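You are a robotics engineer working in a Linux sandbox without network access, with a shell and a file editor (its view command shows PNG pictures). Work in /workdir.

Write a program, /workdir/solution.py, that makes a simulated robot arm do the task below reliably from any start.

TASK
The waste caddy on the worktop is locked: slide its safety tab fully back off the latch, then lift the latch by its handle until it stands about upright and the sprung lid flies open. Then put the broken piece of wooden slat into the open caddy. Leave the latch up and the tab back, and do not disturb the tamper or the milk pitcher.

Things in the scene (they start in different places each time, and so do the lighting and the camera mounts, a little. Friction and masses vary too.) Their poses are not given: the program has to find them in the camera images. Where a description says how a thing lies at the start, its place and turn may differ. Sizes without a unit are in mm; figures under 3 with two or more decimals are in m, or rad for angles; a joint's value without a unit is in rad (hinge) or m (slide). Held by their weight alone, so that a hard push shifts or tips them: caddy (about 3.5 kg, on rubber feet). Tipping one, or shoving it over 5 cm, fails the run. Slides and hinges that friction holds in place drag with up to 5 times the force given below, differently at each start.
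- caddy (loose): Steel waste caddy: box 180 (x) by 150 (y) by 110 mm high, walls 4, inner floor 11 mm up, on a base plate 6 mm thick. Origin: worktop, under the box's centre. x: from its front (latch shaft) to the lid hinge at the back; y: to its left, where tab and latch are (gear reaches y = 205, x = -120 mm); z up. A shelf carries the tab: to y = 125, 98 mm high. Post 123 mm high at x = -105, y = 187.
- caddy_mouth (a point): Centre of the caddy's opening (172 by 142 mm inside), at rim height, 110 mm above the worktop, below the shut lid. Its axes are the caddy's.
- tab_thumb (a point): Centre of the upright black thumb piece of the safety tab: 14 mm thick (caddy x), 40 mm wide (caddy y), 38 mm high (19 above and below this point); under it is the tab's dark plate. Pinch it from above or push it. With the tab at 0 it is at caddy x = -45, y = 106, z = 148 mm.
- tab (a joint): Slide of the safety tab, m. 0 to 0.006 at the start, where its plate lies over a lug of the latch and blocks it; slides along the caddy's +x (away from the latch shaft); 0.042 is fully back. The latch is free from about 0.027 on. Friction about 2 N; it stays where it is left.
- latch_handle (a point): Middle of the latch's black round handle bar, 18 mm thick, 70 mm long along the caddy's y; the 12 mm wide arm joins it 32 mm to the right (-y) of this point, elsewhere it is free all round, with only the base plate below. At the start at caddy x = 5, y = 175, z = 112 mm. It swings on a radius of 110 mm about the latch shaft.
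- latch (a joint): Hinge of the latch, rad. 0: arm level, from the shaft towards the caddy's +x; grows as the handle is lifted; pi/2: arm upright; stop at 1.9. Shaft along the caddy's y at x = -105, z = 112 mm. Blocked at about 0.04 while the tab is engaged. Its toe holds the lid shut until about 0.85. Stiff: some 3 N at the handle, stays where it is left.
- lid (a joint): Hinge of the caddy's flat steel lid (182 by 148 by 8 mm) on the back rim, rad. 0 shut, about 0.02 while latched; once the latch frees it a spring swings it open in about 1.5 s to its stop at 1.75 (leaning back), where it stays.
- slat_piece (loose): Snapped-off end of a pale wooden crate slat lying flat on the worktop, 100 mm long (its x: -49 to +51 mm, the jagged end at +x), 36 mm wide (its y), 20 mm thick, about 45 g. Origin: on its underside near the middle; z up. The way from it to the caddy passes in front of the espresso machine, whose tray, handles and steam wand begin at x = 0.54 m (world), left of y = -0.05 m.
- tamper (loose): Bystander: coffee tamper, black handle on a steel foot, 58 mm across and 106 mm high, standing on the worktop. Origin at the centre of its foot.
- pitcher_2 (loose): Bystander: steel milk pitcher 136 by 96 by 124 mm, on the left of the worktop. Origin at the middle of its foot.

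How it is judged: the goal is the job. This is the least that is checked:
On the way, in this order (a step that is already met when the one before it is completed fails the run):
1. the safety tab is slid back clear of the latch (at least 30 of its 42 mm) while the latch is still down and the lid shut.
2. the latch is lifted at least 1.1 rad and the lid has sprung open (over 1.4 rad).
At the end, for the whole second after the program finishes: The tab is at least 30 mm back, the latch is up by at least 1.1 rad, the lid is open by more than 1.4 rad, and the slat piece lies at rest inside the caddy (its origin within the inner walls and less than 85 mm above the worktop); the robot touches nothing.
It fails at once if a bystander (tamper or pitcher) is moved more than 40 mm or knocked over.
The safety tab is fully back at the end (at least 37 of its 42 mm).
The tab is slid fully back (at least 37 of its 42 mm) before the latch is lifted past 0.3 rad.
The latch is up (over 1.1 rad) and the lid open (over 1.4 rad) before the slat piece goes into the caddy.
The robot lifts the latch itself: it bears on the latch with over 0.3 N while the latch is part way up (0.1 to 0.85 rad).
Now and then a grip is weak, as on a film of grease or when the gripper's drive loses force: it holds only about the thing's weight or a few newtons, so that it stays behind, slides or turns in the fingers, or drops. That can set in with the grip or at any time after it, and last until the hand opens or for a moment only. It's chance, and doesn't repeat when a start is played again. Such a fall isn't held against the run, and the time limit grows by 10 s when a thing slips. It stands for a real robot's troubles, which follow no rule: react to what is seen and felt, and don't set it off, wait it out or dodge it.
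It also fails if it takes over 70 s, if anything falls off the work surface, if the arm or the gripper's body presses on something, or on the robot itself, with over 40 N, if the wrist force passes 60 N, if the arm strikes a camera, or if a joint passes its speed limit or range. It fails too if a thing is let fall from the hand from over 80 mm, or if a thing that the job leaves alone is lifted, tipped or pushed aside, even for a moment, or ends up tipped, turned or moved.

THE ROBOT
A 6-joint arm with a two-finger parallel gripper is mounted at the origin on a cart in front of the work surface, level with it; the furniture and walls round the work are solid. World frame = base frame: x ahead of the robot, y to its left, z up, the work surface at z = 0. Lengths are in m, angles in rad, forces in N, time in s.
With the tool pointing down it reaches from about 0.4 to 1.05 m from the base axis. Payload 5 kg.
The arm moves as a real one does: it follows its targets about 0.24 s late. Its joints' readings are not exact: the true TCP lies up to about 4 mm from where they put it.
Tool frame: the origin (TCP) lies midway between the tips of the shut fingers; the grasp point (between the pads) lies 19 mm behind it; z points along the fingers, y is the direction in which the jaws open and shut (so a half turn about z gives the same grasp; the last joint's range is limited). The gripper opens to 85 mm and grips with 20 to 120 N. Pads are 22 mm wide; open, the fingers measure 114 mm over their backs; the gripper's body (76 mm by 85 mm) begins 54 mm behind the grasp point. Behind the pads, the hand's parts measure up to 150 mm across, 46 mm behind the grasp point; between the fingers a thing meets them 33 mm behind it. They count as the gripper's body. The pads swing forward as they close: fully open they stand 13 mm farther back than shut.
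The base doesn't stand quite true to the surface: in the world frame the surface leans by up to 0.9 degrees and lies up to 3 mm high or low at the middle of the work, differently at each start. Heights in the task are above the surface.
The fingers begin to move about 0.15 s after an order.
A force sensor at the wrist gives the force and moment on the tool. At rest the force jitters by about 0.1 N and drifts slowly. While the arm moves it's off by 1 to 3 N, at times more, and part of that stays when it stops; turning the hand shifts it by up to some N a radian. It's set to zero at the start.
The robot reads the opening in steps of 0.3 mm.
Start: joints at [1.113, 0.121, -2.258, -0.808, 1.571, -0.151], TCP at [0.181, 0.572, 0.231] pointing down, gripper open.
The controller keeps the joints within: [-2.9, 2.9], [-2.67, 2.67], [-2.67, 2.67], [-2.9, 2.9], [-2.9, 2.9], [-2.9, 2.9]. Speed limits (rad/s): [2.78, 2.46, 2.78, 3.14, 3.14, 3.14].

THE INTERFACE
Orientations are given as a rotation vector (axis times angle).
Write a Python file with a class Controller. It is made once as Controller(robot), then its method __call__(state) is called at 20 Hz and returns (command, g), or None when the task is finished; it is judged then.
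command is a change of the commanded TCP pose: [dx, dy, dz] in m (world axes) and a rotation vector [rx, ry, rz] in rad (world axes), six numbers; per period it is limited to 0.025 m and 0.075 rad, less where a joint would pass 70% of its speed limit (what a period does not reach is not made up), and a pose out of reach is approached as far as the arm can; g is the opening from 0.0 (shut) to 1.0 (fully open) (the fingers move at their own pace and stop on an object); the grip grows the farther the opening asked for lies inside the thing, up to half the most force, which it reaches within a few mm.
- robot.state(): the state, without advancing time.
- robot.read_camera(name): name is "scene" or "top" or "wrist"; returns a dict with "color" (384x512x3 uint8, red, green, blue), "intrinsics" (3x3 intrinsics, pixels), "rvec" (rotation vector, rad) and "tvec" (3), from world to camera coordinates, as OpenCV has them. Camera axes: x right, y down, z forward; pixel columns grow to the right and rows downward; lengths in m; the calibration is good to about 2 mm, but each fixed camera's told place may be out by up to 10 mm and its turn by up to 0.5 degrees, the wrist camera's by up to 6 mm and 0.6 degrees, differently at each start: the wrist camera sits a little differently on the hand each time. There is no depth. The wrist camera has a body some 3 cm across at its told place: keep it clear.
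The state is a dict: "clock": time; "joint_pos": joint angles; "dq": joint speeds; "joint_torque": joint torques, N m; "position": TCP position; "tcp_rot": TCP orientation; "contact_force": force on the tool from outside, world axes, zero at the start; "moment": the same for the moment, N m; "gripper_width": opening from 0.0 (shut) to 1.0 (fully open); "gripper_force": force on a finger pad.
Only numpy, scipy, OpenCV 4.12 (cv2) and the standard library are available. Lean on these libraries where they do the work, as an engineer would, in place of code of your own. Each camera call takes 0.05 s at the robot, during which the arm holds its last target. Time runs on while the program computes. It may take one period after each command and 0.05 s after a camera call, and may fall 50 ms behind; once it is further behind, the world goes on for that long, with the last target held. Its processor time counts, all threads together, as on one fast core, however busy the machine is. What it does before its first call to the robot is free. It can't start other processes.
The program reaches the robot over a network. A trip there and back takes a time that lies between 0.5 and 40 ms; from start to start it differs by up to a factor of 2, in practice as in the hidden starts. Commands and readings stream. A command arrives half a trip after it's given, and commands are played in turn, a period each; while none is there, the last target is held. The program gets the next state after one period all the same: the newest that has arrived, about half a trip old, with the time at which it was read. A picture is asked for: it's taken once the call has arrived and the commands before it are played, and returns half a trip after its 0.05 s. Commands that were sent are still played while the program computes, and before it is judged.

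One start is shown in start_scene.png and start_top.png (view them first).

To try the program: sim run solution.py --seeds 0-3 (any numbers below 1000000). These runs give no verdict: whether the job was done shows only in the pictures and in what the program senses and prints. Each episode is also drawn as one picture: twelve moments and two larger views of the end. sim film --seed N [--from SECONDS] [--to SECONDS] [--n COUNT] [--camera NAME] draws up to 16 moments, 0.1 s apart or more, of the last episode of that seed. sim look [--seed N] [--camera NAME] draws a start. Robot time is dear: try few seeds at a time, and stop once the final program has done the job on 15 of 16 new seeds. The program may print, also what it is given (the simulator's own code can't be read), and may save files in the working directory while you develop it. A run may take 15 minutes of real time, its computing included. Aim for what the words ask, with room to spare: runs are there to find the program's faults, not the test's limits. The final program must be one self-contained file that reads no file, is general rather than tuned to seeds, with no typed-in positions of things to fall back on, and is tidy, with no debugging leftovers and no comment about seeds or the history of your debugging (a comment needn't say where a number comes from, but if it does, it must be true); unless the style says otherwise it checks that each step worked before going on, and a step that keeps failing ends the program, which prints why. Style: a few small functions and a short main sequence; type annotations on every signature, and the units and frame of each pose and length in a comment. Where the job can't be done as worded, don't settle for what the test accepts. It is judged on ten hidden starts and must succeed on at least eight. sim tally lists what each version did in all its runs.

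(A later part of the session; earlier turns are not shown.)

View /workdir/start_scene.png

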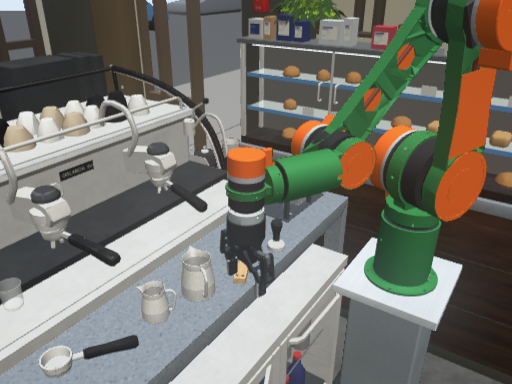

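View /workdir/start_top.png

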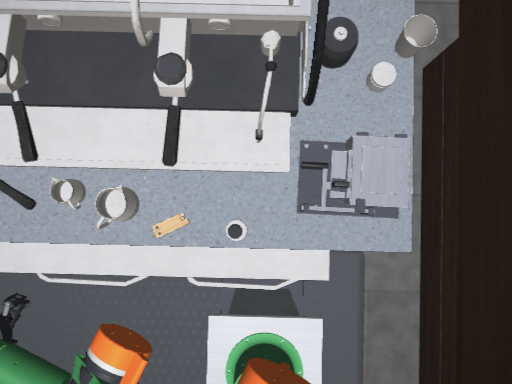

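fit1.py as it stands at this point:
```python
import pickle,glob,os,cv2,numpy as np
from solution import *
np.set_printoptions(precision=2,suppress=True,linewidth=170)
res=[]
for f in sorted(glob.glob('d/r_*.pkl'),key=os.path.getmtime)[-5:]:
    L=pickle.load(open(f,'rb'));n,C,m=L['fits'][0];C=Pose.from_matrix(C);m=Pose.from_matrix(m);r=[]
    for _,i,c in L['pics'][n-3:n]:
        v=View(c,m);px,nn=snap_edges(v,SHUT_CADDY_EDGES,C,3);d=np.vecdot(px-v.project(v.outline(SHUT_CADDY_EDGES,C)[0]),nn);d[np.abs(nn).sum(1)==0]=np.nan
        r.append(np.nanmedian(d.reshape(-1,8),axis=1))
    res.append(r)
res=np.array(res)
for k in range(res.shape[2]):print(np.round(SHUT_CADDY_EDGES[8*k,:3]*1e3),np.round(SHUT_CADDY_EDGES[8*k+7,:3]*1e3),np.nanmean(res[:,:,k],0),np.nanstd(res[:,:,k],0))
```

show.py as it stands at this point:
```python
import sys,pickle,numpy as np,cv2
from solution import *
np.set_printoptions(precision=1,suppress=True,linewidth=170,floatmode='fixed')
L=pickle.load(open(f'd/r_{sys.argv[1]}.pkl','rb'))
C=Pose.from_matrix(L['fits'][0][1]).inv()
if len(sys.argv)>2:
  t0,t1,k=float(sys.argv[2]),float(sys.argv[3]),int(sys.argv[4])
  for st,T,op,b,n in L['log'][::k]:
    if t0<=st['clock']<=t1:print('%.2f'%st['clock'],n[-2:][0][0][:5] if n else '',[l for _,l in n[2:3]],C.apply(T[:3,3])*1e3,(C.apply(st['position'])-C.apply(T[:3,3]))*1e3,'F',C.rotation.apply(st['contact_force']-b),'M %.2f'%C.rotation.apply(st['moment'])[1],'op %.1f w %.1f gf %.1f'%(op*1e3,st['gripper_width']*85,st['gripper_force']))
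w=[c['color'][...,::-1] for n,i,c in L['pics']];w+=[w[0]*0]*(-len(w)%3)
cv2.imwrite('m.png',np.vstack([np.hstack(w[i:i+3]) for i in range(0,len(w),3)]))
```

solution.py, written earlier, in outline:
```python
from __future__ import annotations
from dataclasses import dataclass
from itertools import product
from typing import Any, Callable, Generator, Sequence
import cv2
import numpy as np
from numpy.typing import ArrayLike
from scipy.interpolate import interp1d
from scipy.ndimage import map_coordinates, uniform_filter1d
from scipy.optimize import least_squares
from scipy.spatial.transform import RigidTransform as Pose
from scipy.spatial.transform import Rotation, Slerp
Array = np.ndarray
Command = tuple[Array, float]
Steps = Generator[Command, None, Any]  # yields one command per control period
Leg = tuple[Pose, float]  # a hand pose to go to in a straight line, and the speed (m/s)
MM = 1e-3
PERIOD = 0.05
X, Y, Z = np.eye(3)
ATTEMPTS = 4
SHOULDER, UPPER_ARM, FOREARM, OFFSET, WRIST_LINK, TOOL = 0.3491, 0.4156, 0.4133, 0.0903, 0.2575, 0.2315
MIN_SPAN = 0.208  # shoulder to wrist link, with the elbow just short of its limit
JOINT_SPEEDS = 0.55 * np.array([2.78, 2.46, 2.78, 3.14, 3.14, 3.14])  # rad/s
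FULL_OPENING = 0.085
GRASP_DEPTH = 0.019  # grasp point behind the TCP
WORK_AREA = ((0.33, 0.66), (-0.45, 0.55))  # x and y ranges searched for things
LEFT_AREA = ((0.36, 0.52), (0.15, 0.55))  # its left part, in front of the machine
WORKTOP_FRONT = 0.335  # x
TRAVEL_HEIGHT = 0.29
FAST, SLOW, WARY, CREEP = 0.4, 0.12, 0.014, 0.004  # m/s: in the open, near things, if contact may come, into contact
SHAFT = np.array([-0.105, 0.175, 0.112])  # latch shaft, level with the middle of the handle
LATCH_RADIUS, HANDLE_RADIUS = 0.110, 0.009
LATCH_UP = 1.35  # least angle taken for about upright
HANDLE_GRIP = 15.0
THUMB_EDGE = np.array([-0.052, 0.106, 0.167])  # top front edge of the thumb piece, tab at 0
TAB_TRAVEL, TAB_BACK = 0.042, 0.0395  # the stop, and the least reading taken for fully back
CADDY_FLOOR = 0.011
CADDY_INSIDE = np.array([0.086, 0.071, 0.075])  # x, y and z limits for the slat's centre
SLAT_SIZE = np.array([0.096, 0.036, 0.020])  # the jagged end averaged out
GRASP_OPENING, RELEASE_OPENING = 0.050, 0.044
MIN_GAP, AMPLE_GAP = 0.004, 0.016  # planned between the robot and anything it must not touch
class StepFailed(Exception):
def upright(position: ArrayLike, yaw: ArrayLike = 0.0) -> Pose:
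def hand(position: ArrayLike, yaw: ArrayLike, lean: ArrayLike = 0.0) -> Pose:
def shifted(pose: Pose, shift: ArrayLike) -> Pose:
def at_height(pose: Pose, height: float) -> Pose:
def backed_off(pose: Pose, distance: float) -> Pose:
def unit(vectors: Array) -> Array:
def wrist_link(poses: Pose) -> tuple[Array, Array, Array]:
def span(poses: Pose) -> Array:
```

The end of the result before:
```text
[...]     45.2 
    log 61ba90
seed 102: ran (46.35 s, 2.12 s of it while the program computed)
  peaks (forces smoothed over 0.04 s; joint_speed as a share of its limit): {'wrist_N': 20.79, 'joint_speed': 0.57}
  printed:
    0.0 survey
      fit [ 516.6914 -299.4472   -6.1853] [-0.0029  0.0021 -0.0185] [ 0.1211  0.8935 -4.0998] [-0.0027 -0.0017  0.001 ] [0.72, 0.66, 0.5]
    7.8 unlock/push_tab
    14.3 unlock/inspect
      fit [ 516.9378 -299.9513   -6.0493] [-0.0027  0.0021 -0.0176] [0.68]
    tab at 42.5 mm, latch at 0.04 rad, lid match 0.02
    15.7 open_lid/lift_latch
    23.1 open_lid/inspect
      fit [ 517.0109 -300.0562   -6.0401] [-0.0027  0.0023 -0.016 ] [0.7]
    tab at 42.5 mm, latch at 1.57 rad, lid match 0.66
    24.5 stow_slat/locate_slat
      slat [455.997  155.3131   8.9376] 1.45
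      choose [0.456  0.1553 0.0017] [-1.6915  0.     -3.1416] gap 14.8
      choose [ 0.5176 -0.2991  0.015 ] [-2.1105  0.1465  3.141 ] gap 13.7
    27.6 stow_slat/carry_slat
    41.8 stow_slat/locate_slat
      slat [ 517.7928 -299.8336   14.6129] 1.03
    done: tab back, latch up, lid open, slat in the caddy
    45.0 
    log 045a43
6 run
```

```bash
cd /workdir; cat > fit1.py <<'E'
import pickle,glob,os,cv2,numpy as np
from solution import *
np.set_printoptions(precision=2,suppress=True,linewidth=170)
res=[]
for k in 'ee960a af9760 ad8eac eeea3a 5075ed 669afd 61ba90 045a43'.split():
    L=pickle.load(open(f'd/r_{k}.pkl','rb'));n,C,m=L['fits'][0];C=Pose.from_matrix(C);m=Pose.from_matrix(m);r=[]
    for _,i,c in L['pics'][n-3:n+1]:
        v=View(c,m);px,nn=snap_edges(v,SHUT_CADDY_EDGES,C,4);d=np.vecdot(px-v.project(v.outline(SHUT_CADDY_EDGES,C)[0]),nn);d[np.abs(nn).sum(1)==0]=np.nan
        r.append(np.nanmedian(d.reshape(-1,8),axis=1))
    res.append(r)
res=np.array(res)
for k in range(res.shape[2]):print(np.round(SHUT_CADDY_EDGES[8*k,:3]*1e3),np.round(SHUT_CADDY_EDGES[8*k+7,:3]*1e3),np.nanmean(res[:,:,k],0),np.nanstd(res[:,:,k],0),res[4,:,k])
L=pickle.load(open(f'd/r_5075ed.pkl','rb'));n,C,m=L['fits'][0];C=Pose.from_matrix(C);m=Pose.from_matrix(m);out=[]
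for _,i,c in L['pics'][1:5]:
    v=View(c,m);I=cv2.resize(c['color'][...,::-1],None,fx=2,fy=2,interpolation=cv2.INTER_CUBIC)
    for u in v.project(v.outline(SHUT_CADDY_EDGES,C)[0]):cv2.circle(I,tuple(np.round((u*2+.5)*16).astype(int)),16,(0,0,255),-1,cv2.LINE_AA,4)
    out.append(I[:640,130:930])
cv2.imwrite('m2.png',np.vstack([np.hstack(out[:2]),np.hstack(out[2:])]))
print([cv2.moments(wood_mask(c['color']))['m01']/max(1,cv2.moments(wood_mask(c['color']))['m00']) for _,i,c in L['pics'][8:10]])
cv2.imwrite('m3.png',np.hstack([c['color'][...,::-1] for _,i,c in L['pics'][8:11]]))
E
python3 fit1.py 2>/dev/null; python3 show.py 5075ed 32 47 8
```

View /workdir/m2.png

View /workdir/m3.png

```text
[ 85. 110.   6.] [ 85. 200.   6.] [0.21 0.43 0.75 0.43] [0.12 0.25 0.48 0.4 ] [0.2 0.2 0.3 0. ]
[ 80. 204.   6.] [ 20. 204.   6.] [-0.44 -0.83 -0.91 -1.05] [0.37 0.75 0.48 0.83] [-0.8 -2.6 -1.  -2.8]
[-10. 204.   6.] [-90. 204.   6.] [-0.65  0.1  -0.72 -1.36] [0.37 1.78 0.75 0.74] [-0.8 -2.9  0.  -2.9]
[-120.  170.    6.] [-120.   60.    6.] [-0.39 -0.5  -0.67 -0.4 ] [0.29 0.48 1.34 0.51] [-0.6 -0.8 -0.8 -0.2]
[50. 98. 98.] [ 50. 123.  98.] [0.35 0.14 0.43 0.08] [0.17 0.12 0.21 0.19] [ 0.4  0.   0.2 -0.2]
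[ 47. 125.  98.] [ 17. 125.  98.] [ 0.25 -0.3  -0.41 -0.65] [0.09 0.32 0.26 0.37] [ 0.2 -1.1 -1.  -1.4]
[-75. 123.  98.] [-75.  98.  98.] [-0.25 -0.45 -0.61 -0.29] [0.13 0.13 0.28 0.24] [-0.4 -0.4 -0.6  0. ]
[-105.   70.  112.] [-105.  132.  112.] [-1.64 -1.41 -2.   -1.55] [0.81 0.6  0.78 0.66] [-1.  -0.9 -1.4 -1.4]
[-105.  132.  112.] [-105.   70.  112.] [0.69 0.36 1.   0.35] [0.46 0.35 0.67 0.4 ] [0.6 0.3 1.2 0.8]
[-105.  153.  112.] [-105.  175.  112.] [-1.85 -0.19 -0.96 -0.22] [0.81 1.13 0.87 1.07] [-1.   0.8  0.4  0.2]
[-105.  175.  112.] [-105.  153.  112.] [0.83 0.51 1.18 0.48] [0.35 0.4  0.52 0.4 ] [0.6 0.2 1.  0.5]
[-90. 143. 112.] [-10. 143. 112.] [-0.63 -1.94 -2.54 -0.75] [0.23 0.99 1.   0.71] [-0.4 -1.4 -2.2 -0.2]
[-10. 143. 112.] [-90. 143. 112.] [0.16 0.68 1.11 0.23] [0.14 0.51 0.3  0.38] [ 0.2 -0.2  0.6 -0.2]
[  5. 153. 112.] [  5. 180. 112.] [-0.1  -0.2  -0.69 -0.14] [0.09 0.13 0.12 0.23] [-0.1 -0.4 -0.8 -0.6]
[  5. 180. 112.] [  5. 153. 112.] [-0.32 -0.5  -0.39 -0.4 ] [0.11 0.13 0.18 0.23] [-0.4 -0.7 -0.5 -0.2]
[  5. 183. 112.] [  5. 207. 112.] [-0.4  -0.24 -0.77 -0.3 ] [0.17 0.18 0.15 0.21] [-0.2 -0.4 -0.9 -0.7]
[  5. 207. 112.] [  5. 183. 112.] [-0.45 -0.5  -0.3  -0.49] [0.13 0.18 0.14 0.3 ] [-0.4 -0.6 -0.4 -0.2]
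[  8. 210. 112.] [  2. 210. 112.] [nan nan nan nan] [nan nan nan nan] [nan nan nan nan]
[-91.  10. 121.] [-91. -70. 121.] [-0.61 -0.95 -1.31 -0.46] [0.59 0.44 0.47 0.47] [-0.5 -0.3 -0.6  0.4]
[-88. -74. 120.] [ 86. -74. 118.] [-0.52  0.2    nan   nan] [0.3 0.  nan nan] [-0.7  nan  nan  nan]
[ 90. -68. 118.] [ 90. -42. 118.] [ 0.   -0.05  0.22   nan] [0.14 0.3  0.13  nan] [-0.2  0.   0.3  nan]
[ 90. -35. 118.] [ 90.  35. 118.] [-0.26 -0.36 -0.02 -0.49] [0.23 0.24 0.28 0.24] [-0.2  0.1  0.3 -0.3]
[ 90.  42. 118.] [ 90.  68. 118.] [-0.2  -0.25 -0.29 -0.35] [0.12 0.09 0.12 0.22] [-0.4 -0.4 -0.4 -0.6]
[-75.  39. 124.] [-75.  60. 124.] [ 0.09  0.13  0.35 -0.01] [0.12 0.17 0.26 0.26] [ 0.2  0.2  0.2 -0.4]
[-78.  62. 124.] [-94.  62. 124.] [-0.27  0.09  0.31 -1.37] [0.17 0.23 0.26 0.21] [-0.2  0.1  0.3 -1.6]
[-94.  37. 124.] [-78.  37. 124.] [ 0.65 -0.16 -0.05  0.5 ] [0.3  0.12 0.09 0.22] [0.6 0.  0.1 0.6]
[197.63530278139692, 198.5492822425681]
32.22 move [754] [-72.5 603.5 247.4] [-0.2  6.8 42.0] F [ 1.6 -0.6  0.7] M -0.06 op 50.0 w 49.8 gf 0.0
32.62 move [754] [-70.9 603.1 116.9] [ 4.4  3.0 98.4] F [ 2.8 -0.6 -0.1] M -0.06 op 50.0 w 49.8 gf 0.0
33.02 move [754] [-70.3 603.2  57.2] [-0.2  1.0 38.5] F [ 2.2 -0.9 -0.9] M -0.08 op 50.0 w 49.8 gf 0.0
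33.42 move [754] [-70.0 603.3  29.2] [-0.5  0.8 17.4] F [ 2.2 -1.2  0.3] M -0.07 op 50.0 w 49.8 gf 0.0
33.82 wait [755] [-70.0 603.3  28.6] [0.5 0.6 2.3] F [ 2.1 -0.5 -0.1] M -0.07 op 50.0 w 49.8 gf 0.0
34.22 move [756] [-70.0 603.3  26.5] [0.3 0.4 2.8] F [-0.1 -0.3 -0.1] M -0.07 op 50.0 w 49.8 gf 0.0
34.62 move [756] [-69.9 603.3  20.9] [0.2 0.3 4.4] F [ 0.0 -0.3  0.0] M -0.07 op 50.0 w 49.8 gf 0.0
35.02 move [756] [-69.9 603.3  15.3] [0.1 0.3 4.5] F [-0.2 -0.1 -0.0] M -0.06 op 50.0 w 49.8 gf 0.0
35.42 move [756] [-69.8 603.3  10.1] [0.1 0.3 4.2] F [-0.5  0.1  0.1] M -0.07 op 50.0 w 49.8 gf 0.0
35.82 wait [759] [-69.8 603.3   8.6] [0.1 0.3 1.2] F [-0.2 -0.3 -0.1] M -0.06 op 50.0 w 49.8 gf 0.0
36.22 wait [761] [-69.8 603.3   8.6] [0.8 0.6 1.3] F [-1.1 -0.3  4.2] M 0.19 op 0.0 w 34.0 gf 58.9
36.67 move [763] [-70.0 603.3  31.5] [  0.6   0.6 -21.3] F [-0.1 -0.1 -1.2] M -0.09 op 0.0 w 34.0 gf 59.0
37.08 move [763] [-71.3 603.0 153.8] [ -0.4   0.1 -97.4] F [ 0.1 -0.8 -1.8] M -0.10 op 0.0 w 34.0 gf 59.0
37.48 move [763] [-71.2 585.9 277.2] [  1.5  17.4 -79.7] F [-0.8 -0.4 -1.0] M -0.09 op 0.0 w 34.0 gf 59.0
37.88 move [763] [-65.4 516.3 289.1] [-2.8 52.4 -2.5] F [ 0.5  0.4 -0.2] M -0.07 op 0.0 w 34.0 gf 59.0
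38.27 move [763] [-59.0 441.2 289.0] [-3.8 55.0  2.0] F [ 0.5 -1.4 -1.0] M -0.09 op 0.0 w 34.0 gf 59.0
38.67 move [763] [-52.6 366.0 288.9] [-4.8 55.1  0.9] F [-1.6 -2.0 -1.8] M -0.08 op 0.0 w 34.0 gf 59.0
39.08 move [763] [-46.2 290.9 288.9] [-4.9 55.4  1.5] F [-2.2 -1.9 -0.4] M -0.08 op 0.0 w 34.0 gf 59.0
39.48 move [763] [-39.8 215.8 288.8] [-5.0 55.5  1.5] F [-1.9 -1.7 -0.9] M -0.07 op 0.0 w 34.0 gf 59.0
39.88 move [763] [-33.4 140.6 288.7] [-5.0 55.7  1.6] F [-3.3 -0.6 -1.1] M -0.08 op 0.0 w 34.0 gf 59.0
40.27 move [763] [-27.0  65.5 288.6] [-5.0 55.9  1.7] F [-3.1  0.6 -2.2] M -0.09 op 0.0 w 34.0 gf 59.0
40.67 move [763] [-22.5  20.3 230.7] [-2.4 28.9 53.8] F [-2.3  0.4  0.4] M -0.10 op 0.0 w 34.0 gf 59.0
41.08 move [763] [-21.6  19.5 153.9] [ 0.5  1.0 51.9] F [-1.8  0.5 -2.1] M -0.12 op 0.0 w 34.0 gf 59.0
41.48 move [763] [-21.1  19.5 108.6] [ 0.6 -0.1 35.5] F [-2.2  0.8 -0.3] M -0.12 op 0.0 w 34.0 gf 59.0
41.93 move [766] [-21.0  19.6  94.1] [-0.1  0.5  6.7] F [-2.0  0.8 -1.0] M -0.13 op 0.0 w 34.0 gf 59.0
42.33 move [766] [-20.7  19.6  67.3] [ 1.0 -0.6 22.7] F [-2.0  0.6  0.0] M -0.12 op 0.0 w 34.0 gf 59.0
42.73 wait [767] [-20.6  19.6  61.1] [-0.7  1.0  1.7] F [-2.5  0.6 -0.5] M -0.13 op 0.0 w 34.0 gf 59.0
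43.13 move [768] [-20.6  19.6  60.3] [0.5 0.0 2.4] F [-0.0 -0.0 -0.1] M -0.12 op 0.0 w 34.0 gf 59.0
43.53 move [768] [-20.5  19.7  55.5] [0.1 0.3 4.2] F [ 0.1  0.0 -0.0] M -0.12 op 0.0 w 34.0 gf 59.0
43.93 move [768] [-20.5  19.7  49.9] [-0.2  0.5  4.2] F [ 0.2 -0.2 -0.2] M -0.13 op 0.0 w 34.0 gf 59.0
44.33 move [768] [-20.4  19.7  44.9] [-0.4  0.7  3.4] F [ 0.1 -0.4 -0.1] M -0.12 op 0.0 w 34.0 gf 59.0
44.73 move [769] [-20.4  19.7  43.9] [0.0 0.4 1.0] F [-0.1 -0.0 -0.1] M -0.13 op 0.0 w 34.0 gf 59.0
45.13 move [769] [-20.4  19.7  42.7] [0.2 0.2 1.6] F [-0.1 -0.1 -0.1] M -0.13 op 0.0 w 34.0 gf 59.0
45.53 move [769] [-20.4  19.7  41.1] [0.1 0.3 1.6] F [-0.1 -0.3 -0.1] M -0.12 op 0.0 w 34.0 gf 59.0
45.93 move [769] [-20.4  19.7  39.5] [0.1 0.3 1.6] F [ 0.0 -0.2  0.3] M -0.10 op 0.0 w 34.0 gf 59.1
46.33 wait [773] [-20.1  20.0  40.4] [-0.1 -0.1 -0.8] F [-0.2  0.0  2.3] M -0.04 op 44.0 w 34.0 gf 59.3
46.73 move [774] [-20.1  20.0  44.4] [ 0.0 -0.1 -3.6] F [-0.1 -0.1  0.4] M -0.11 op 44.0 w 43.9 gf 0.0
```

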